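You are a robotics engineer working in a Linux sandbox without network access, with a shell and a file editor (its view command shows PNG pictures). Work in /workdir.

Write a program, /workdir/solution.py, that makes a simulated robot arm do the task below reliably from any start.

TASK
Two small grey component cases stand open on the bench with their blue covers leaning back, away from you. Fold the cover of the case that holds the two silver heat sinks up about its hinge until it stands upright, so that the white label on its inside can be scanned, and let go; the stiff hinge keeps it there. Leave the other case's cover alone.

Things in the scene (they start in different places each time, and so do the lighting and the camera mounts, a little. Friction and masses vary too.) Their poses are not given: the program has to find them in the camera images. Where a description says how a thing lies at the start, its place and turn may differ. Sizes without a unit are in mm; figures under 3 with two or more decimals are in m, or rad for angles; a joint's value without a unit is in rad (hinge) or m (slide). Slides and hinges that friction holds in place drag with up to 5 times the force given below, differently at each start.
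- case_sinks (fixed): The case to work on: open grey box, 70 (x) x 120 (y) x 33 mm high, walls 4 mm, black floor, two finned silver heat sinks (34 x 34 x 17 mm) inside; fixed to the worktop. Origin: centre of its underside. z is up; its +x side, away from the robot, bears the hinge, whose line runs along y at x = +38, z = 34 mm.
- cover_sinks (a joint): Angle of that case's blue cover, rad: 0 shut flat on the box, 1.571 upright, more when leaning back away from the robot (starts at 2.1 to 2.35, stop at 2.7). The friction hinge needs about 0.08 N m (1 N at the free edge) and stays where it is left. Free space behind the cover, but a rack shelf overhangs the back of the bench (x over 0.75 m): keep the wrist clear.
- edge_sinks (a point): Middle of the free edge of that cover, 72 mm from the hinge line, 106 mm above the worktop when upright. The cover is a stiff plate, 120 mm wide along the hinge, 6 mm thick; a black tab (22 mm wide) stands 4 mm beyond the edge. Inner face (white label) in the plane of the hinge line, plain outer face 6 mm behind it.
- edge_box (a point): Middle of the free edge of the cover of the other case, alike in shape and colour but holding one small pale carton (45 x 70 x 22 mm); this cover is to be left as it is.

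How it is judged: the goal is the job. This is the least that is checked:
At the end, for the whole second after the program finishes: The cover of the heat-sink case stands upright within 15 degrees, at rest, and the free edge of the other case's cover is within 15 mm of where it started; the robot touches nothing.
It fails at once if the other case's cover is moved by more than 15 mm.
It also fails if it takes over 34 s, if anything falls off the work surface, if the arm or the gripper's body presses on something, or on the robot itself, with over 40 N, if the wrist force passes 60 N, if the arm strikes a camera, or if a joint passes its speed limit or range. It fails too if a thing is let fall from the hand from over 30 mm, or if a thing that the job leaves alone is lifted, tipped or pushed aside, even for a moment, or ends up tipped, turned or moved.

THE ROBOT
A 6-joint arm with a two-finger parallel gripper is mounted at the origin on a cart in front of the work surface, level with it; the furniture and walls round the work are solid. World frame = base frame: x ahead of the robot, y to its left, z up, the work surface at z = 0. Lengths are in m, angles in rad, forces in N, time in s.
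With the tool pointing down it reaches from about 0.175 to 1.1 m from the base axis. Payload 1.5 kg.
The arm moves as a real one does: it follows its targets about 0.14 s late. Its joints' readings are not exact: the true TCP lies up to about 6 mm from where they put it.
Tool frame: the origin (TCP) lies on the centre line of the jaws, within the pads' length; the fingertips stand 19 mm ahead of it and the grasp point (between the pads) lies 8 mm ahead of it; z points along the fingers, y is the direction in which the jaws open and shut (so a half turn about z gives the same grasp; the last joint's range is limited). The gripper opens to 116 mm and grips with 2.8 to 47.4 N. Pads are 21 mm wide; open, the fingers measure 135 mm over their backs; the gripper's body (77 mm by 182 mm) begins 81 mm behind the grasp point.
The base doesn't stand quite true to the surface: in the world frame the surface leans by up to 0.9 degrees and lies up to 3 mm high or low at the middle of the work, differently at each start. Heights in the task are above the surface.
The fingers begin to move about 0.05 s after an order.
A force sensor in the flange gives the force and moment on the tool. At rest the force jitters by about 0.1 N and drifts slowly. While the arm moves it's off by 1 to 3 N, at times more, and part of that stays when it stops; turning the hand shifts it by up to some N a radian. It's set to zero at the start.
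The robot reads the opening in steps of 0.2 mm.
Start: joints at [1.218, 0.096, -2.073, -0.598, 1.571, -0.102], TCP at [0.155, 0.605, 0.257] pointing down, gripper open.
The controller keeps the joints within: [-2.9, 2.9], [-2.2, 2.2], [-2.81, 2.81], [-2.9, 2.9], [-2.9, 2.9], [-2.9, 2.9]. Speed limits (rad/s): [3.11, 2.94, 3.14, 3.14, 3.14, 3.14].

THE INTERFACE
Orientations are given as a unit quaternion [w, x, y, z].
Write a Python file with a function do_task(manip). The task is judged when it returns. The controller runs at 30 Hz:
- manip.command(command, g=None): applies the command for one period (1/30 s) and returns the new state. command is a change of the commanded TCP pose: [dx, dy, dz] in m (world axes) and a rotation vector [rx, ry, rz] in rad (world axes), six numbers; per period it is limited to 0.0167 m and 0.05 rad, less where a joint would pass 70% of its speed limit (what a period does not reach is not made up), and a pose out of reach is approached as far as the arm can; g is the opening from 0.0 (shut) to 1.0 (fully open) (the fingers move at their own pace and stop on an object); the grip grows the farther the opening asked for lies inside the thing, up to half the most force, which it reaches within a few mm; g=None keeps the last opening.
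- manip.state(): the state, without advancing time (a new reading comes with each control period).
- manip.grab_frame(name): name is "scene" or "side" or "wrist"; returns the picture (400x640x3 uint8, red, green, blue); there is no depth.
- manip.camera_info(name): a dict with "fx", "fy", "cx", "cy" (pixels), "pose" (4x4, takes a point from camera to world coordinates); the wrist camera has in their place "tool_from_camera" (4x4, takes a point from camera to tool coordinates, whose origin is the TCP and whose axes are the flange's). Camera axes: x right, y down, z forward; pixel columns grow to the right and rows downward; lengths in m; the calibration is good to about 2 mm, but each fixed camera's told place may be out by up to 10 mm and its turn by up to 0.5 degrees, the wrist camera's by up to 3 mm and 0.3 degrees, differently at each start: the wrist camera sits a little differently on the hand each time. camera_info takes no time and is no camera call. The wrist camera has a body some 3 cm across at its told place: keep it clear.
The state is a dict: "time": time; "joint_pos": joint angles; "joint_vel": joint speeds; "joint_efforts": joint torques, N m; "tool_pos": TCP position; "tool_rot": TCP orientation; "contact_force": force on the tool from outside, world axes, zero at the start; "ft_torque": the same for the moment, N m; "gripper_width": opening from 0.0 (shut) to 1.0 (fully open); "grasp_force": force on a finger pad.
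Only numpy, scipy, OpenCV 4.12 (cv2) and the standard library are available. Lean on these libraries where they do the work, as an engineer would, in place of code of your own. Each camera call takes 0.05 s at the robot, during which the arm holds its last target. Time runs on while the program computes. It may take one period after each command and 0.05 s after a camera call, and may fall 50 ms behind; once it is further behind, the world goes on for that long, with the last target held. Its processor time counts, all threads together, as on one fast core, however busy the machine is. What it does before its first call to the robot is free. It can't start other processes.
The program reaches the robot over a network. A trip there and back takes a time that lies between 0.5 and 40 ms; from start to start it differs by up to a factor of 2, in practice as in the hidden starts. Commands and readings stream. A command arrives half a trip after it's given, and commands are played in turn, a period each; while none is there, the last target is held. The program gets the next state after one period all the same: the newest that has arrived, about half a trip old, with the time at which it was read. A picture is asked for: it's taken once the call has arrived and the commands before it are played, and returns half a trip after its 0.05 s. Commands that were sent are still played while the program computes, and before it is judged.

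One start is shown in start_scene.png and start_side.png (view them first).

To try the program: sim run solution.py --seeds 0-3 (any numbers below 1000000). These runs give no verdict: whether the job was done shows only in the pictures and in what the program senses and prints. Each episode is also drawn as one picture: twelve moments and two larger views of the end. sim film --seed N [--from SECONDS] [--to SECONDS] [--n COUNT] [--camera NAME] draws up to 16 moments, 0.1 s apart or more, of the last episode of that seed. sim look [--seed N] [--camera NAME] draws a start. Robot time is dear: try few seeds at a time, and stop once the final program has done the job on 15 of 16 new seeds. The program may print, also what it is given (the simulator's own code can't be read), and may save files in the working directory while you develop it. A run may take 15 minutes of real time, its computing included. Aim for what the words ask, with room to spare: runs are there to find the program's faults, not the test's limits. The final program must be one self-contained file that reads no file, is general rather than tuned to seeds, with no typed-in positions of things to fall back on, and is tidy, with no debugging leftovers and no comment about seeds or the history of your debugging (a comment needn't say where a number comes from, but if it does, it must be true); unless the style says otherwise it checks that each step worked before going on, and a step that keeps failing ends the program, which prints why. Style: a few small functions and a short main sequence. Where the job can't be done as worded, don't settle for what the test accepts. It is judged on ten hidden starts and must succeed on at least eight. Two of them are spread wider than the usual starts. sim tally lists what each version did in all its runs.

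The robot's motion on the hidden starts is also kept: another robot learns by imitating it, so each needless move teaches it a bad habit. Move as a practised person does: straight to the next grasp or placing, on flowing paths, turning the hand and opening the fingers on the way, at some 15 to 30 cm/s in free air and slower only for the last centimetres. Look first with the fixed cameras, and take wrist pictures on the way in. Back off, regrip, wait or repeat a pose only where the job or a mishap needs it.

View /workdir/start_scene.png

View /workdir/start_side.png

```bash
cd /workdir; ls -la; sim --help; nproc; python3 -c "import scipy,cv2;print(scipy.__version__,cv2.__version__)"
```

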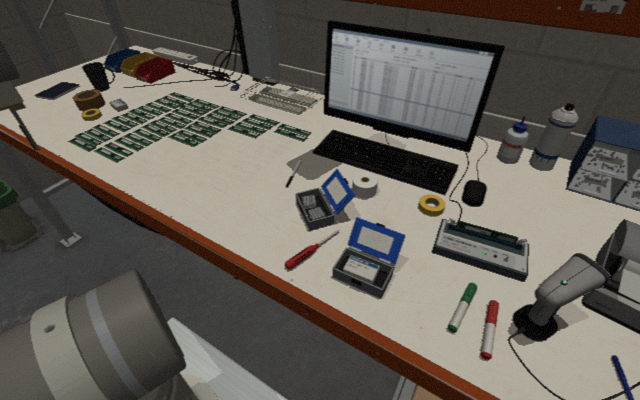

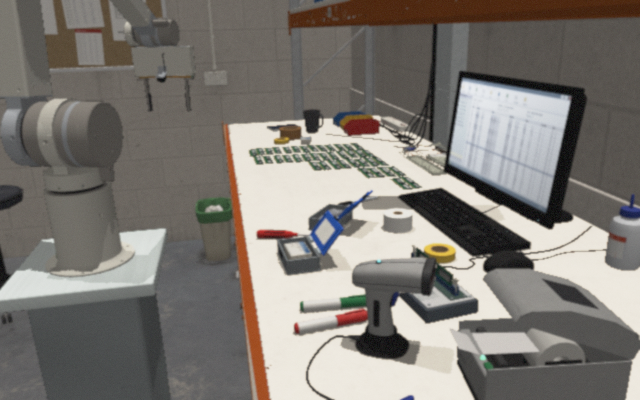

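```text
total 840
drwxr-xr-x  3 agent agent   4096 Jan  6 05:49 .
drwxr-xr-x 23 root  root    4096 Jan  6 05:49 ..
drwxr-xr-x  2 agent agent   4096 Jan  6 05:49 pics
-rw-r--r--  1 agent agent 457189 Jan  1  1970 start_scene.png
-rw-r--r--  1 agent agent 387939 Jan  1  1970 start_side.png
usage: sim [-h] {run,look,film,tally} ...

positional arguments:
  {run,look,film,tally}

options:
  -h, --help            show this help message and exit
4
1.16.1 4.12.0
```

```bash
cd /workdir; sim run --help; sim look --help; sim film --help; mkdir -p d; cat > probe.py <<'E'
import numpy as np, cv2, pickle, time
def do_task(m):
    o={}
    for n in ("scene","side","wrist"):
        o[n]=(m.grab_frame(n),m.camera_info(n))
    o['s']=m.state()
    print(o['s'],[o[n][1] for n in ("scene","side","wrist")])
    pickle.dump(o,open('d/p_%d.pkl'%int(time.time()*1000),'wb'))
E
sim run probe.py --seeds 0; ls d pics
```

```text
usage: sim run [-h] [--seeds SEEDS] [--film] program

positional arguments:
  program

options:
  -h, --help     show this help message and exit
  --seeds SEEDS
  --film
usage: sim look [-h] [--seed SEED] [--camera CAMERA]

options:
  -h, --help       show this help message and exit
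  --seed SEED
  --camera CAMERA
usage: sim film [-h] [--seed SEED] [--from START] [--to STOP] [--n N]
                [--camera CAMERA]

options:
  -h, --help       show this help message and exit
  --seed SEED
  --from START
  --to STOP
  --n N
  --camera CAMERA
seed 0: ran (1.52 s)
  peaks (forces smoothed over 0.04 s; joint_speed as a share of its limit): {'wrist_N': 0.03, 'joint_speed': 0.0}
  printed:
    {'time': 0.2167, 'joint_pos': array([ 1.2174947 ,  0.09602835, -2.07381437, -0.59748319,  1.57080025,
           -0.10249281]), 'joint_vel': array([-7.76566066e-04,  1.23608846e-03, -9.70291010e-04, -1.11978024e-04,
            8.17453848e-05,  3.51610937e-04]), 'joint_efforts': array([-1.85638197e-02, -3.08544007e+01,  2.15473013e+01, -2.35394830e+00,
           -2.81120016e-03, -6.48440302e-03]), 'tool_pos': array([0.15498992, 0.60502742, 0.25668627]), 'tool_rot': array([ 4.11856661e-04,  7.89995820e-01,  6.13111730e-01, -6.64291193e-04]), 'contact_force': array([-0.03933906,  0.07981208, -0.0070845 ]), 'ft_torque': array([0.01057529, 0.00101333, 0.00107317]), 'grasp_force': 0.0, 'gripper_width': 0.9992932253059819} [{'fx': 350.11820933985496, 'fy': 350.11820933985496, 'cx': 318.93117307630695, 'cy': 199.4481700662711, 'pose': array([[ 5.40485798e-01, -5.71310276e-01,  6.17640405e-01,
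             2.24158534e-04],
           [-8.40585745e-01, -3.35328569e-01,  4.25406107e-01,
            -3.37723554e-01],
           [-3.59264071e-02, -7.49105679e-01, -6.61475604e-01,
             6.63766693e-01],
           [ 0.00000000e+00,  0.00000000e+00,  0.00000000e+00,
             1.00000000e+00]])}, {'fx': 528.0379252018427, 'fy': 528.0379252018427, 'cx': 327.1328756728849, 'cy': 199.29037238579596, 'pose': array([[ 0.97732703, -0.08293301,  0.19481786,  0.29457701],
           [-0.20994147, -0.26003991,  0.94249871, -1.19297895],
           [-0.02750384, -0.96202981, -0.27155511,  0.44305444],
           [ 0.        ,  0.        ,  0.        ,  1.        ]])}, {'fx': 346.395094398245, 'fy': 346.395094398245, 'cx': 321.2787744096526, 'cy': 199.22217644328384, 'tool_from_camera': array([[-3.58068682e-04, -9.63621557e-01, -2.67270215e-01,
             7.86185539e-02],
           [ 9.99999595e-01, -1.24460655e-04, -8.90991789e-04,
            -1.65514899e-02],
           [ 8.25314269e-04, -2.67270425e-01,  9.63621211e-01,
            -1.61073851e-01],
           [ 0.00000000e+00,  0.00000000e+00,  0.00000000e+00,
             1.00000000e+00]])}]
1 run
d:
p_1799214598119.pkl

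pics:
```

```bash
cd /workdir; for s in 1 2 3 4 5 6; do sim look --seed $s --camera scene; done; sim look --seed 1 --camera wrist;  ls -la pics; sim tally
```

```text
picture: /workdir/pics/look_1.png
picture: /workdir/pics/look_2.png
picture: /workdir/pics/look_3.png
picture: /workdir/pics/look_4.png
picture: /workdir/pics/look_5.png
picture: /workdir/pics/look_6.png
picture: /workdir/pics/look_7.png
total 3008
drwxr-xr-x 2 agent agent   4096 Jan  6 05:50 .
drwxr-xr-x 4 agent agent   4096 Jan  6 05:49 ..
-rw-r--r-- 1 agent agent 451773 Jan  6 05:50 look_1.png
-rw-r--r-- 1 agent agent 459905 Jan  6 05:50 look_2.png
-rw-r--r-- 1 agent agent 457296 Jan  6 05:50 look_3.png
-rw-r--r-- 1 agent agent 452139 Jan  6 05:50 look_4.png
-rw-r--r-- 1 agent agent 458508 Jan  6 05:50 look_5.png
-rw-r--r-- 1 agent agent 450764 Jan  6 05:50 look_6.png
-rw-r--r-- 1 agent agent 325808 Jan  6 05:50 look_7.png
version 1, probe.py: 1 runs, on seeds 0; peak wrist force 0 N, highest fall 0 mm, largest shift of a thing to be left alone 1 mm
The program as it stands hasn't run.
```

```bash
cd /workdir; for s in 7 8 9 10 11 12; do sim look --seed $s --camera scene; done; python3 -c "
import cv2,numpy as np
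ims=[cv2.imread(f'pics/look_{i}.png') for i in [1,2,3,4,5,6,8,9,10,11,12,13]]
print(ims[0].shape)
c=[cv2.resize(i[110:350,210:500],None,fx=2,fy=2,interpolation=cv2.INTER_CUBIC) for i in ims]
cv2.imwrite('d/m.png',np.vstack([np.hstack(c[i:i+3]) for i in (0,3,6,9)]))"
```

View /workdir/d/m.png

View /workdir/pics/look_7.png

```text
picture: /workdir/pics/look_8.png
picture: /workdir/pics/look_9.png
picture: /workdir/pics/look_10.png
picture: /workdir/pics/look_11.png
picture: /workdir/pics/look_12.png
picture: /workdir/pics/look_13.png
(400, 640, 3)
```

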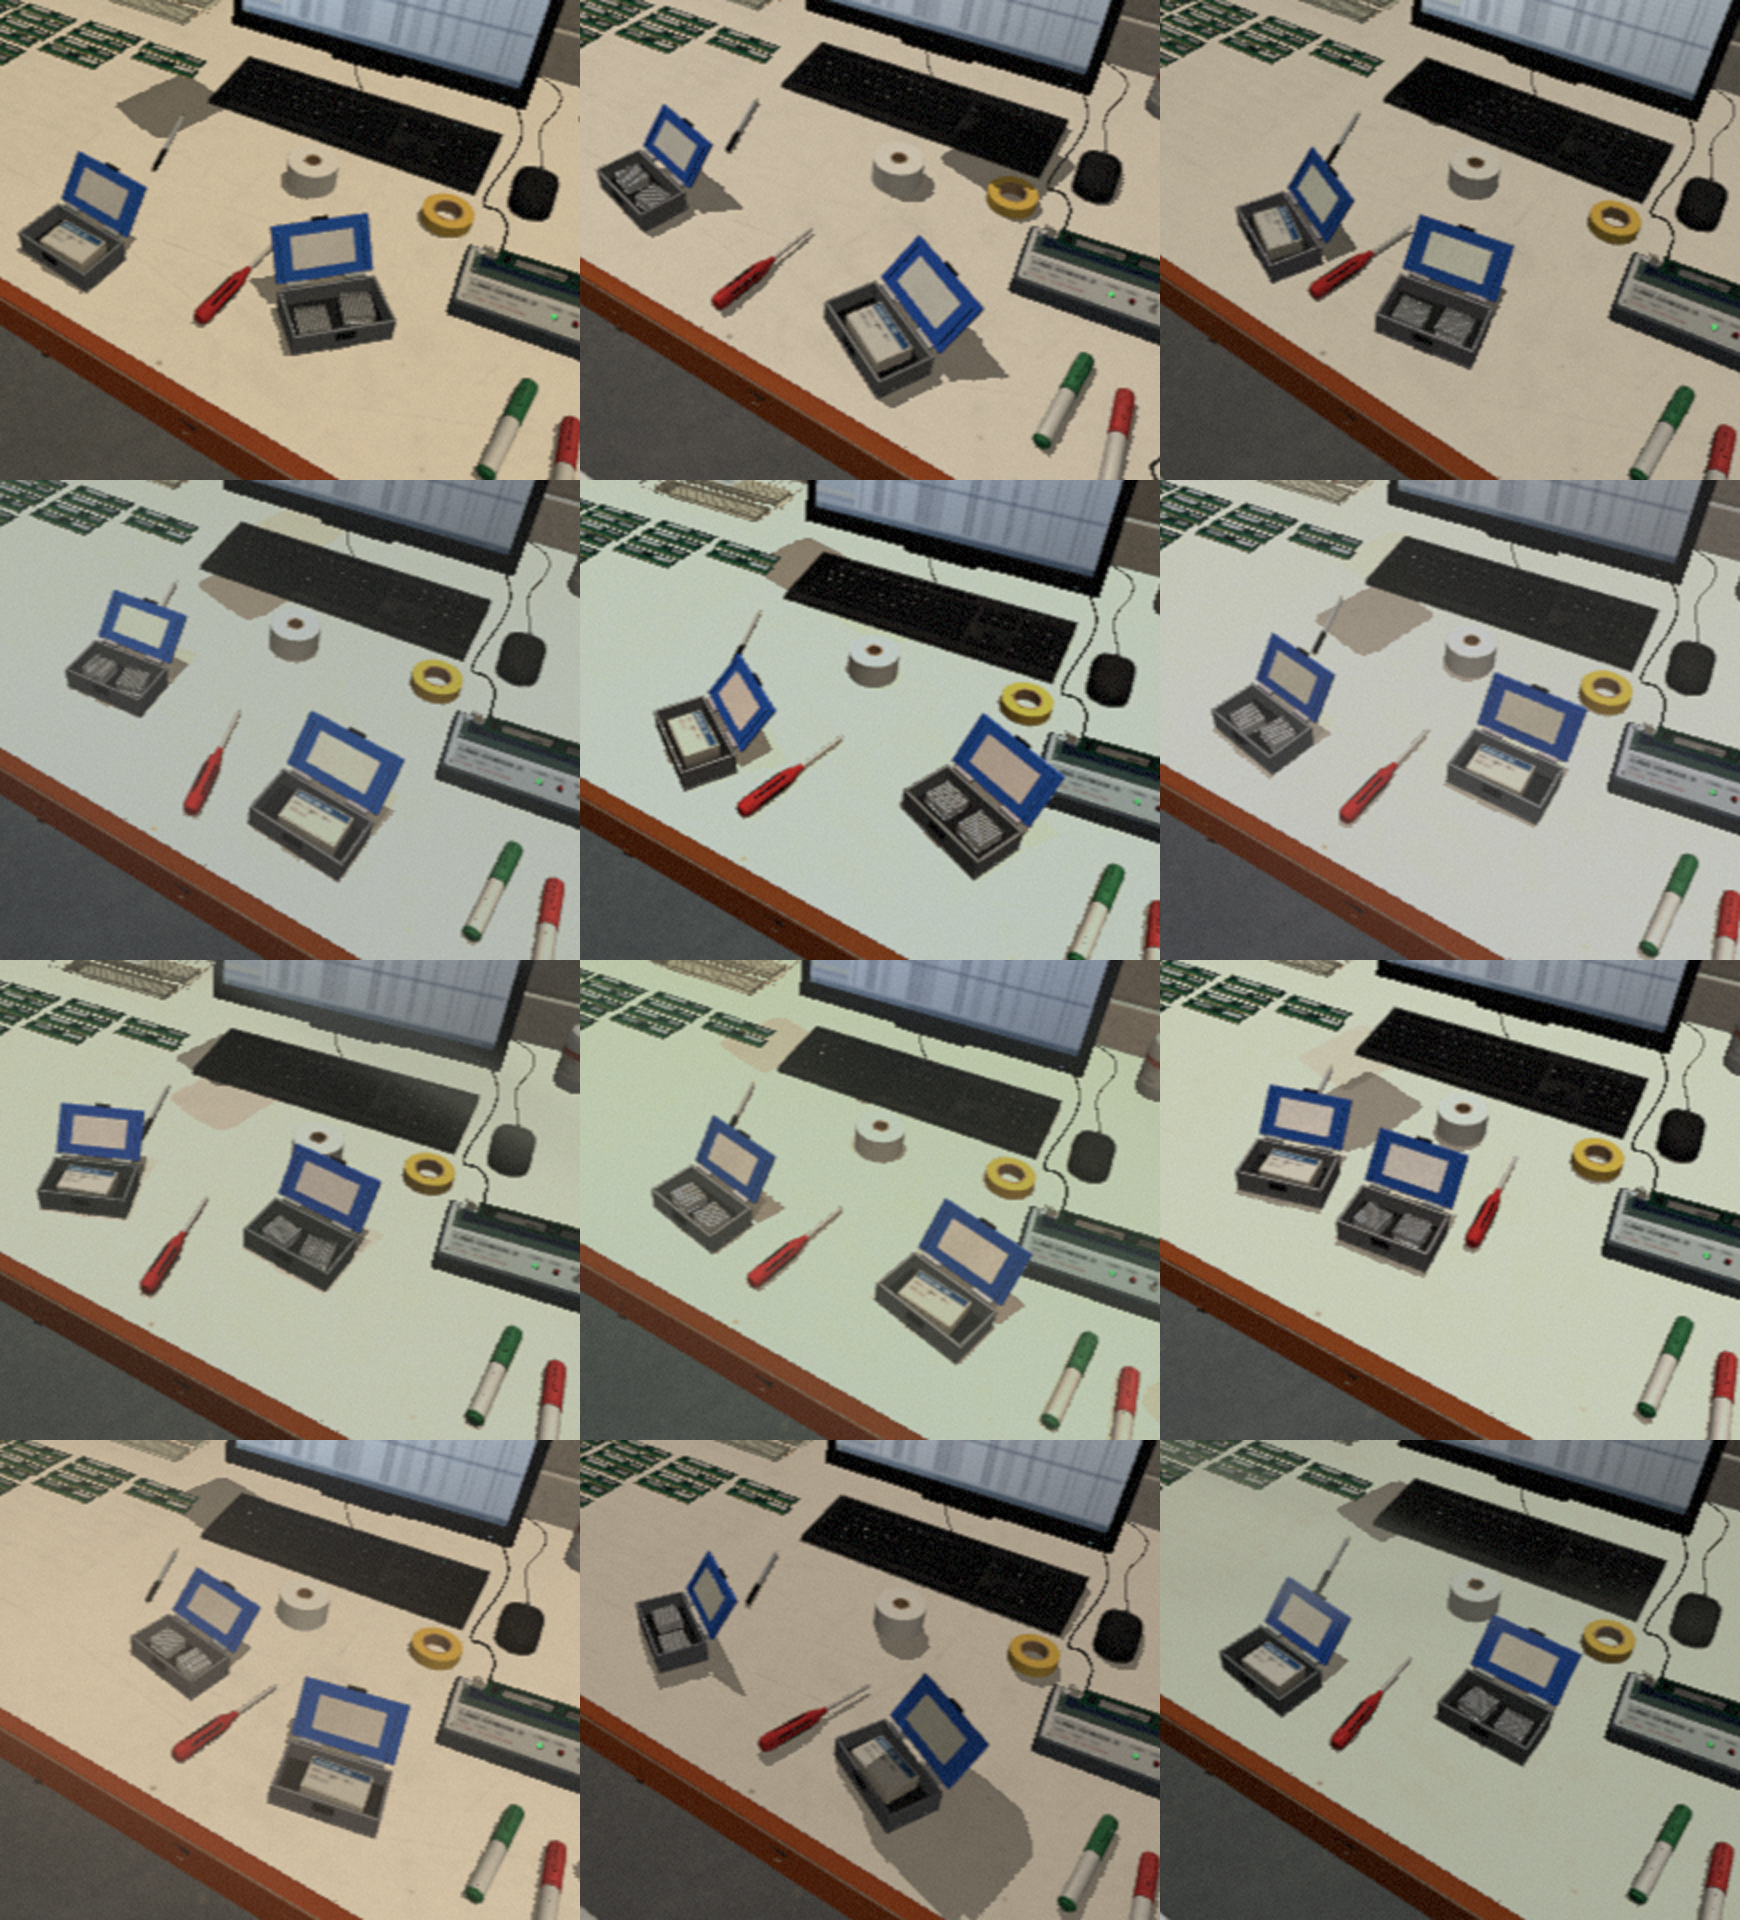

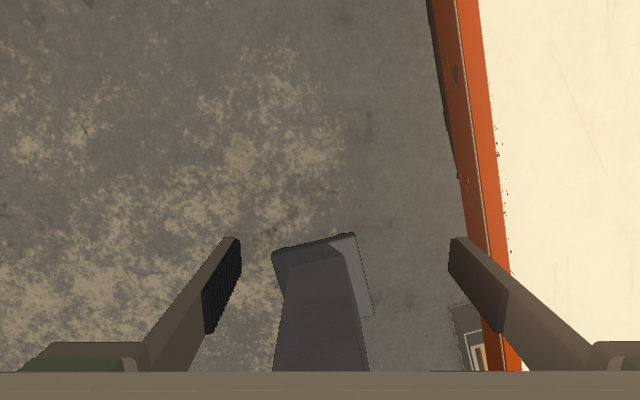

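```bash
cd /workdir; cat > t0.py <<'E'
import pickle,glob,cv2,numpy as np
o=pickle.load(open(sorted(glob.glob('d/p_*'))[0],'rb'))
a=o['scene'][0][...,::-1];b=o['side'][0][...,::-1]
cv2.imwrite('d/m.png',np.hstack([cv2.resize(a[160:310,280:420],None,fx=6,fy=6,interpolation=cv2.INTER_NEAREST),cv2.resize(b[150:300,260:400],None,fx=6,fy=6,interpolation=cv2.INTER_NEAREST)]))
def ray(c,u,v):
    T=c['pose'];return T[:3,3],T[:3,:3]@[(u-c['cx'])/c['fx'],(v-c['cy'])/c['fy'],1]
def tri(p,q):
    o1,d1=ray(o['scene'][1],*p);o2,d2=ray(o['side'][1],*q)
    t=np.linalg.lstsq(np.c_[d1,-d2],o2-o1,rcond=None)[0];return (o1+t[0]*d1).round(3),(o2+t[1]*d2).round(3)
print('mon TL',tri((328,21),(460,71)),'TR',tri((503,45),(583,91)),'BR',tri((472,150),(553,223)))
print('roll',tri((365,180),(398,213)))
print('scanner',tri((600,268),(430,262)))
def pl(u,v,z):
    p,d=ray(o['scene'][1],u,v);return (p+d*(z-p[2])/d[2]).round(3)
for u,v in [(245,220),(375,265),(315,208),(255,200),(345,285),(402,255),(375,280)]:print(pl(u,v,.02))
E
python3 t0.py
```

View /workdir/d/m.png

```text
mon TL (array([1.003, 0.287, 0.359]), array([1.009, 0.285, 0.374])) TR (array([ 1.041, -0.219,  0.348]), array([ 1.041, -0.219,  0.348])) BR (array([ 0.989, -0.226,  0.059]), array([ 0.994, -0.227,  0.068]))
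roll (array([ 0.713, -0.008,  0.046]), array([ 0.717, -0.008,  0.051]))
scanner (array([ 0.58 , -0.532,  0.147]), array([ 0.579, -0.532,  0.146]))
[0.434 0.2   0.02 ]
[ 0.476 -0.156  0.02 ]
[0.567 0.067 0.02 ]
[0.509 0.23  0.02 ]
[ 0.394 -0.124  0.02 ]
[ 0.535 -0.197  0.02 ]
[ 0.439 -0.174  0.02 ]
```

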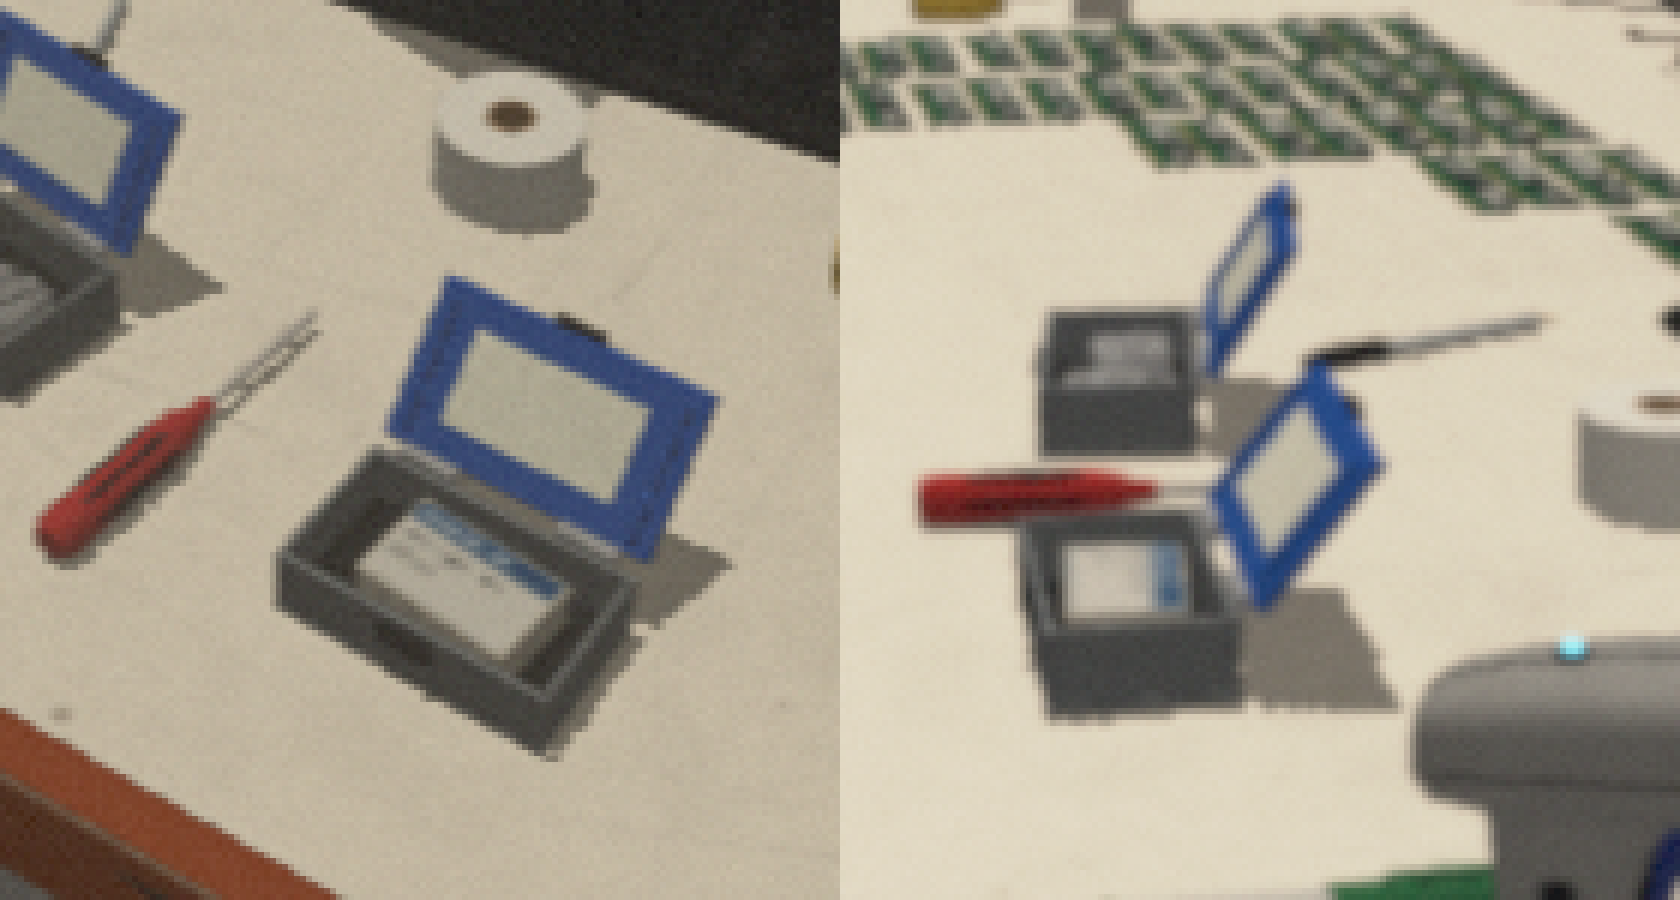

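```bash
cd /workdir; for s in $(seq 13 36); do sim look --seed $s --camera scene >/dev/null; done; cat > vis.py <<'E'
import cv2, numpy as np
from scipy.optimize import least_squares
from scipy.spatial.transform import Rotation
HINGE_X,HINGE_Z=.038,.034
LENGTH,WIDTH,THICK=.072,.120,.006
PLATE=np.array([[r,s,t] for r in (0,LENGTH) for s in (-WIDTH/2,WIDTH/2) for t in (0,THICK)])
def case_to_world(case,p):
    x,y,z,yaw=case[:4];c,s=np.cos(yaw),np.sin(yaw)
    return np.asarray(p)@np.array([[c,s,0],[-s,c,0],[0,0,1]])+[x,y,z]
def cover_to_world(case,p):
    c,s=np.cos(case[4]),np.sin(case[4])
    return case_to_world(case,np.asarray(p)@np.array([[-c,0,s],[0,1,0],[s,0,c]])+[HINGE_X,0,HINGE_Z])
def project(cam,p):
    T=cam['pose'];q=(p-T[:3,3])@T[:3,:3]
    return q[...,:2]/q[...,2:]*[cam['fx'],cam['fy']]+[cam['cx'],cam['cy']]
def on_plane(cam,uv,z):
    T=cam['pose'];d=T[:3,:3]@[(uv[0]-cam['cx'])/cam['fx'],(uv[1]-cam['cy'])/cam['fy'],1]
    return T[:3,3]+d*(z-T[2,3])/d[2]
def blue_mask(im):
    f=im.astype(np.float32)
    return ((f[...,2]-np.maximum(f[...,0],f[...,1]))>0.15*f[...,2]+5).astype(np.uint8)
def dist(cam,case,pts):
    c=project(cam,cover_to_world(case,PLATE))
    h=c[cv2.convexHull(c.astype(np.float32),returnPoints=False)[:,0]]
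    e=np.roll(h,-1,0)-h;n=np.c_[e[:,1],-e[:,0]]/np.linalg.norm(e,axis=1)[:,None]
    return (pts@n.T-(h*n).sum(1)).max(1)+.5
def find(im,cam):
    m=blue_mask(im);out=[]
    for c in cv2.findContours(m,cv2.RETR_EXTERNAL,cv2.CHAIN_APPROX_NONE)[0]:
        if cv2.contourArea(c)<250:continue
        pts=c[:,0].astype(float);p=on_plane(cam,pts.mean(0),.06)
        if not(.25<p[0]<.8 and abs(p[1])<.45):continue
        best=min((least_squares(lambda v:dist(cam,[v[0],v[1],0,v[2],v[3]],pts),[p[0]-.06*np.cos(a),p[1]-.06*np.sin(a),a,2.2],loss='soft_l1',x_scale=[.01,.01,.1,.1]) for a in (-.5,0,.5)),key=lambda r:r.cost)
        v=best.x;out.append((np.array([v[0],v[1],0,v[2],v[3]]),np.sqrt(np.mean(best.fun**2))))
    return out
def rect(im,cam,case,z,k=1):
    g=np.stack(np.meshgrid(np.arange(45,-45,-1/k)*1e-3,np.arange(70,-70,-1/k)*1e-3,[z],indexing='ij'),-1)[:,:,0]
    uv=project(cam,case_to_world(case,g)).astype(np.float32)
    return cv2.remap(im,uv,None,cv2.INTER_LINEAR)
E
cat > t1.py <<'E'
from vis import *
import pickle,glob,time
o=pickle.load(open(sorted(glob.glob('d/p_*'))[0],'rb'));cam=o['scene'][1]
ims=[o['scene'][0]]+[cv2.imread(f'pics/look_{i}.png')[...,::-1].copy() for i in range(1,38) if i!=7]
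T=[]
for i,im in enumerate(ims):
    t=time.time();r=find(im,cam);print(i,[(c.round(3).tolist(),round(e,2)) for c,e in r],round(time.time()-t,3))
    for c,e in r[:2]:T.append(rect(im,cam,c,.024,1.5)[...,::-1])
T+=[T[0]*0]*(-len(T)%8)
cv2.imwrite('d/m.png',np.vstack([np.hstack(T[i:i+8]) for i in range(0,len(T),8)]))
E
python3 t1.py
```

View /workdir/d/m.png

```text
0 [([0.477, -0.107, 0.0, -0.094, 2.063], np.float64(0.58)), ([0.528, 0.172, 0.0, -0.237, 2.047], np.float64(0.48))] 0.093
1 [([0.485, -0.16, 0.0, 0.719, 2.813], np.float64(0.82)), ([0.405, 0.171, 0.0, -0.129, 2.134], np.float64(0.59))] 0.079
2 [([0.428, -0.14, 0.0, -0.566, 2.172], np.float64(0.7)), ([0.48, 0.256, 0.0, -0.328, 2.183], np.float64(0.44))] 0.067
3 [([0.439, -0.1, 0.0, 0.101, 2.823], np.float64(0.63)), ([0.449, 0.13, 0.0, -0.532, 2.118], np.float64(0.59))] 0.064
4 [([0.431, -0.154, 0.0, -0.137, 2.0], np.float64(0.78)), ([0.507, 0.182, 0.0, 0.025, 2.331], np.float64(0.5))] 0.104
5 [([0.474, -0.219, 0.0, -0.426, 1.964], np.float64(1.1)), ([0.412, 0.107, 0.0, -0.602, 2.221], np.float64(0.78))] 0.074
6 [([0.515, -0.152, 0.0, -0.009, 2.831], np.float64(0.72)), ([0.423, 0.137, 0.0, -0.244, 2.01], np.float64(0.71))] 0.062
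7 [([0.503, -0.097, 0.0, -0.064, 2.841], np.float64(1.08)), ([0.443, 0.182, 0.0, 0.384, 2.723], np.float64(0.73))] 0.066
8 [([0.456, -0.19, 0.0, -0.232, 2.988], np.float64(1.17)), ([0.434, 0.114, 0.0, -0.27, 1.981], np.float64(0.94))] 0.064
9 [([0.483, -0.019, 0.0, 0.11, 2.608], np.float64(0.56)), ([0.494, 0.152, 0.0, 0.26, 2.55], np.float64(0.44))] 0.092
10 [([0.44, -0.173, 0.0, 0.17, 2.839], np.float64(0.42)), ([0.52, 0.085, 0.0, -0.292, 2.227], np.float64(0.74))] 0.086
11 [([0.437, -0.148, 0.0, -0.575, 2.029], np.float64(1.01)), ([0.497, 0.215, 0.0, -0.621, 2.097], np.float64(0.55))] 0.075
12 [([0.534, -0.131, 0.0, -0.079, 2.679], np.float64(0.53)), ([0.457, 0.142, 0.0, -0.292, 1.946], np.float64(2.45))] 0.079
13 [([0.513, -0.205, 0.0, -0.569, 2.211], np.float64(0.61)), ([0.529, 0.211, 0.0, -0.365, 2.36], np.float64(0.36))] 0.085
14 [([0.4, -0.104, 0.0, 0.096, 1.973], np.float64(0.97)), ([0.47, 0.097, 0.0, -0.212, 2.049], np.float64(0.87))] 0.079
15 [([0.432, -0.163, 0.0, -0.401, 2.088], np.float64(0.77)), ([0.485, 0.109, 0.0, -0.272, 2.31], np.float64(0.58))] 0.106
16 [([0.438, -0.153, 0.0, -0.081, 1.922], np.float64(1.02)), ([0.449, 0.143, 0.0, 0.302, 2.654], np.float64(0.71))] 0.067
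17 [([0.423, -0.17, 0.0, 0.204, 2.818], np.float64(0.45)), ([0.417, 0.075, 0.0, 0.073, 2.014], np.float64(0.74))] 0.1
18 [([0.492, -0.148, 0.0, -0.255, 2.911], np.float64(1.2)), ([0.419, 0.159, 0.0, -0.033, 2.018], np.float64(1.03))] 0.073
19 [([0.417, -0.236, 0.0, -0.872, 1.984], np.float64(1.17)), ([0.441, 0.164, 0.0, -0.092, 2.103], np.float64(0.94))] 0.102
20 [([0.465, -0.149, 0.0, 0.292, 2.729], np.float64(0.35)), ([0.441, 0.118, 0.0, 0.494, 2.621], np.float64(0.37))] 0.068
21 [([0.428, -0.161, 0.0, -0.38, 1.959], np.float64(1.18)), ([0.515, 0.124, 0.0, -0.695, 2.175], np.float64(0.76))] 0.078
22 [([0.458, -0.14, 0.0, -0.258, 1.914], np.float64(1.03)), ([0.468, 0.155, 0.0, 0.23, 1.881], np.float64(0.69))] 0.075
23 [([0.493, -0.131, 0.0, -0.537, 2.084], np.float64(0.74)), ([0.44, 0.188, 0.0, -0.107, 2.194], np.float64(0.54))] 0.086
24 [([0.532, -0.126, 0.0, -0.027, 2.752], np.float64(0.72)), ([0.417, 0.107, 0.0, -0.192, 2.167], np.float64(0.74))] 0.068
25 [([0.382, -0.228, 0.0, -0.026, 1.969], np.float64(1.34)), ([0.453, -0.026, 0.0, -0.752, 2.014], np.float64(1.12))] 0.071
26 [([0.497, -0.145, 0.0, 0.009, 2.723], np.float64(0.55)), ([0.44, 0.112, 0.0, -0.242, 2.257], np.float64(0.56))] 0.068
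27 [([0.57, -0.067, 0.0, 0.314, 2.634], np.float64(0.39)), ([0.491, 0.115, 0.0, -0.547, 2.088], np.float64(0.43))] 0.06
28 [([0.433, -0.159, 0.0, 0.658, 2.936], np.float64(0.76)), ([0.572, 0.288, 0.0, -0.614, 2.066], np.float64(0.79))] 0.068
29 [([0.379, -0.193, 0.0, 0.019, 1.93], np.float64(1.27)), ([0.41, 0.079, 0.0, -0.556, 2.061], np.float64(0.72))] 0.067
30 [([0.477, -0.126, 0.0, -0.362, 1.94], np.float64(0.82)), ([0.53, 0.106, 0.0, -0.294, 2.183], np.float64(0.65))] 0.095
31 [([0.549, -0.147, 0.0, -0.104, 2.829], np.float64(0.82)), ([0.517, 0.133, 0.0, -0.124, 2.015], np.float64(0.89))] 0.08
32 [([0.47, -0.226, 0.0, 0.01, 2.769], np.float64(0.49)), ([0.421, 0.146, 0.0, -0.036, 2.022], np.float64(0.58))] 0.065
33 [([0.415, -0.166, 0.0, -0.051, 1.919], np.float64(0.83)), ([0.455, 0.127, 0.0, -0.312, 2.234], np.float64(0.71))] 0.068
34 [([0.456, -0.167, 0.0, 0.139, 2.851], np.float64(0.57)), ([0.4, 0.05, 0.0, -0.12, 1.998], np.float64(0.86))] 0.058
35 [([0.507, -0.186, 0.0, 0.078, 1.968], np.float64(0.39)), ([0.479, 0.162, 0.0, 0.097, 2.16], np.float64(0.4))] 0.081
36 [([0.507, -0.157, 0.0, 0.056, 2.767], np.float64(0.61)), ([0.428, 0.223, 0.0, -0.168, 2.201], np.float64(0.53))] 0.066
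```

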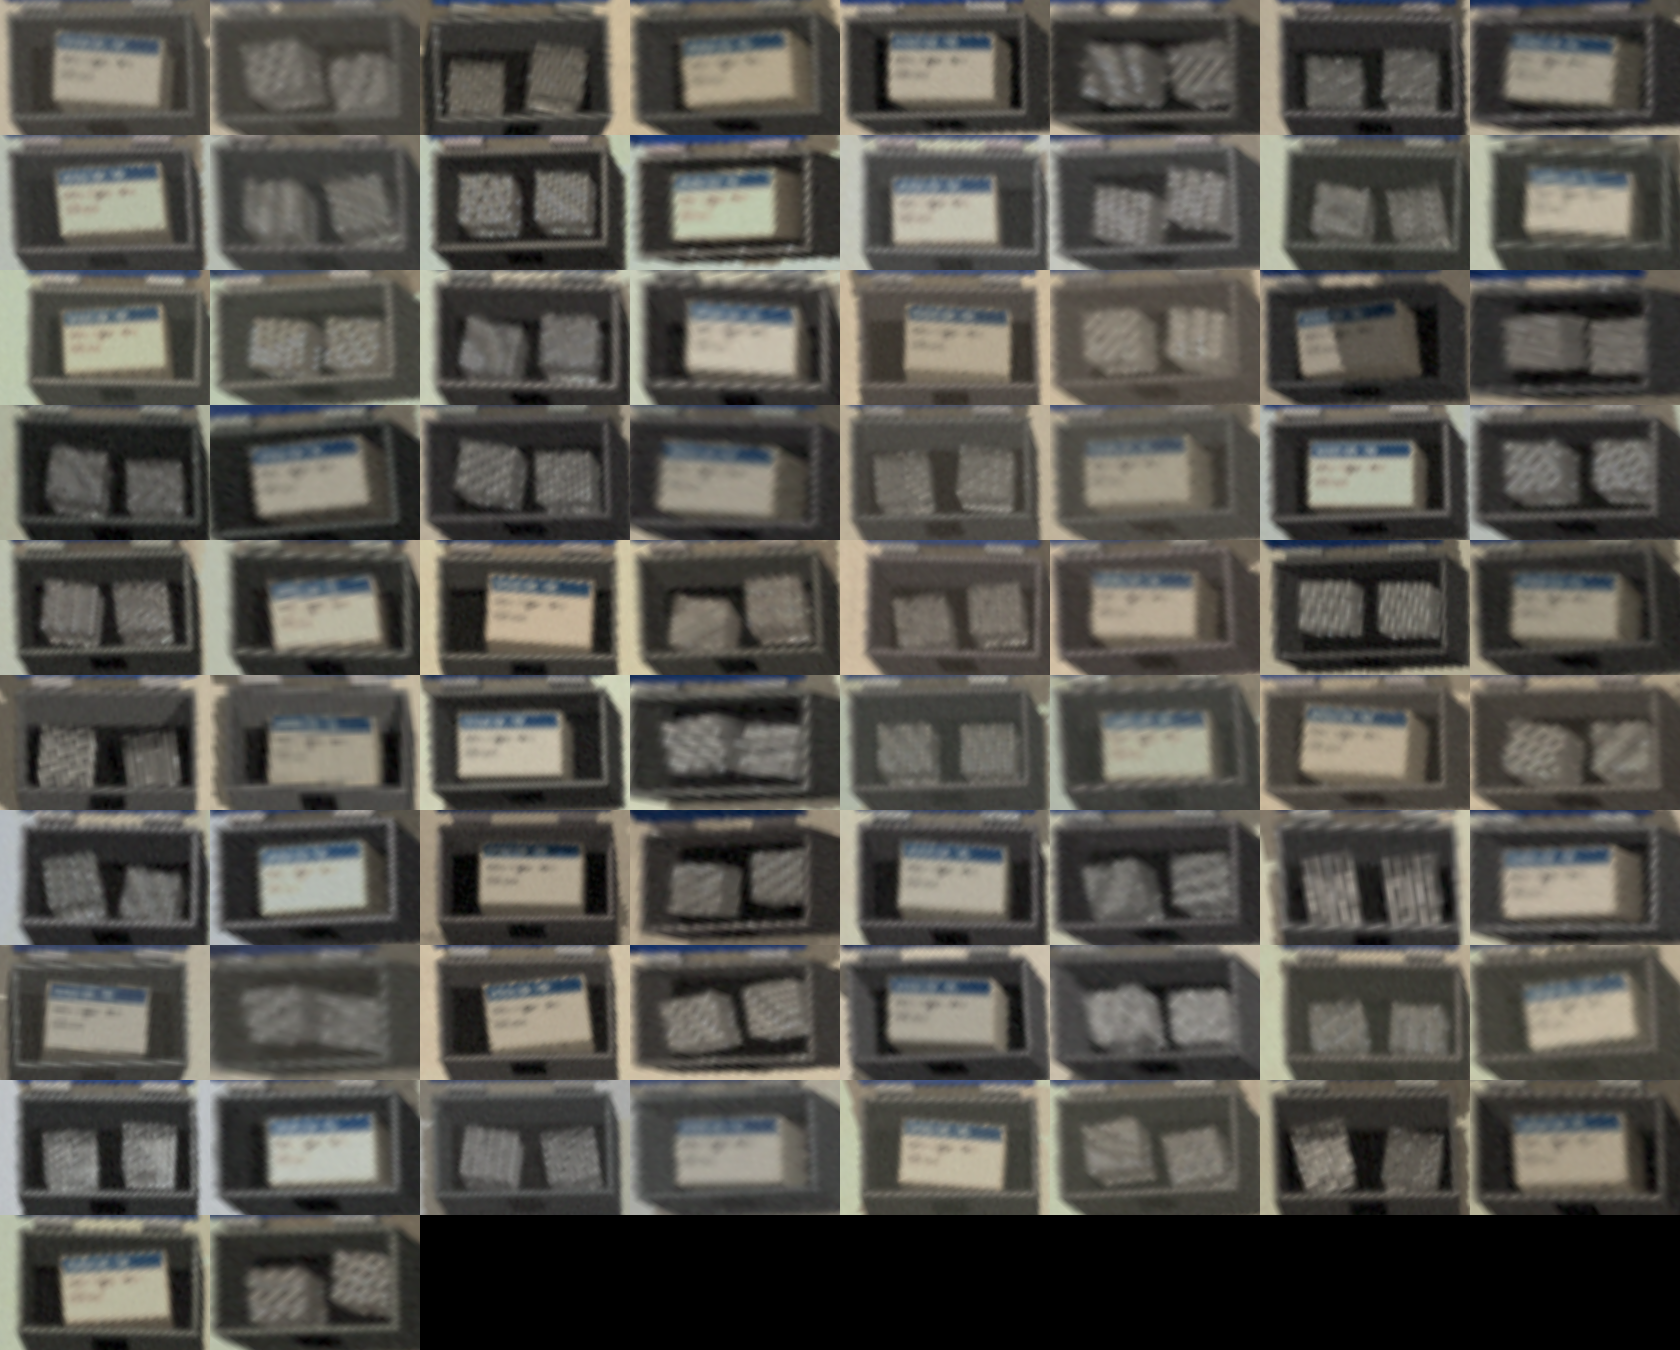

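```bash
cd /workdir; cat vis.py > probe.py; cat >> probe.py <<'E'
import pickle
def do_task(m):
    log=[];S=[]
    cs=find(m.grab_frame('scene'),m.camera_info('scene'));case=max(cs,key=lambda c:c[0][1])[0]
    s=m.state();P=s['tool_pos'].copy();R=Rotation.from_quat(s['tool_rot'],scalar_first=True)
    Rg=Rotation.from_euler('z',case[3]+np.pi/2)*Rotation.from_euler('x',np.pi)
    def shot(names=('wrist',)):
        for n in names:
            a=m.state();im=m.grab_frame(n);log.append(dict(n=n,im=im,cam=m.camera_info(n),a=a,b=m.state()))
    def go(p,n,g=None,shots=(),hold=10):
        nonlocal P,R
        p=case_to_world(case,p);dr=(Rg*R.inv()).as_rotvec();u=np.linspace(0,1,n+1);w=np.diff(u*u*(3-2*u))
        for i,k in enumerate(w):
            S.append(m.command(np.r_[(p-P)*k,dr*k],g))
            if i in shots:shot()
        for i in range(hold):S.append(m.command(np.zeros(6),g))
        print(p,S[-1]['tool_pos'],S[-1]['joint_pos'].round(2))
        P=p;R=Rg;shot()
    go([.04,.08,.21],80,shots=(58,66))
    go([.06,0,.19],20)
    go([.11,0,.16],20,0.,hold=20)
    shot(('scene','side'))
    pickle.dump((case,log,S),open('d/survey.pkl','wb'))
E
sim run probe.py --seeds 0; python3 -c "
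import pickle,cv2,numpy as np
c,l,S=pickle.load(open('d/survey.pkl','rb'))
I=[x['im'][...,::-1] for x in l];I.append(I[0]*0)
cv2.imwrite('d/m.png',np.vstack([np.hstack(I[i:i+2]) for i in (0,2,4,6)]))
for x in l:print(x['a']['time'],x['b']['time'])
print([round(s['gripper_width'],2) for s in S[-42:]])
print([round(s['time'],3) for s in S[55:72]])"
```

View /workdir/d/m.png

```text
seed 0: ran (7.32 s, 0.05 s of it while the program computed)
  peaks (forces smoothed over 0.04 s; joint_speed as a share of its limit): {'wrist_N': 1.21, 'joint_speed': 0.18}
  printed:
    [0.58564522 0.23992761 0.21      ] [0.58548173 0.24054891 0.21069268] [ 0.29  0.18 -2.09 -0.7   1.57 -1.05]
    [0.5862741 0.1574679 0.19     ] [0.58681088 0.15781445 0.19103771] [ 0.16  0.17 -2.17 -0.76  1.57 -1.18]
    [0.6348723 0.1457114 0.16     ] [0.6346233  0.14601926 0.16044201] [ 0.13  0.3  -2.08 -0.81  1.57 -1.21]
seed 0 drawn, picture: /workdir/pics/film_2_0.png
1 run
2.0833 2.1667
2.4333 2.5167
3.2833 3.3667
4.3667 4.45
5.7833 5.8667
5.8667 5.9417
5.9417 6.0083
[1.0, 1.0, 1.0, 1.0, 0.99, 0.97, 0.94, 0.9, 0.87, 0.83, 0.79, 0.76, 0.72, 0.68, 0.64, 0.61, 0.57, 0.53, 0.49, 0.46, 0.42, 0.38, 0.34, 0.31, 0.27, 0.23, 0.19, 0.15, 0.12, 0.08, 0.04, 0.02, 0.01, 0.01, 0.0, 0.0, 0.0, 0.0, 0.0, 0.0, 0.0, 0.0]
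[1.983, 2.017, 2.05, 2.083, 2.2, 2.233, 2.267, 2.3, 2.333, 2.367, 2.4, 2.433, 2.55, 2.583, 2.617, 2.65, 2.683]
```

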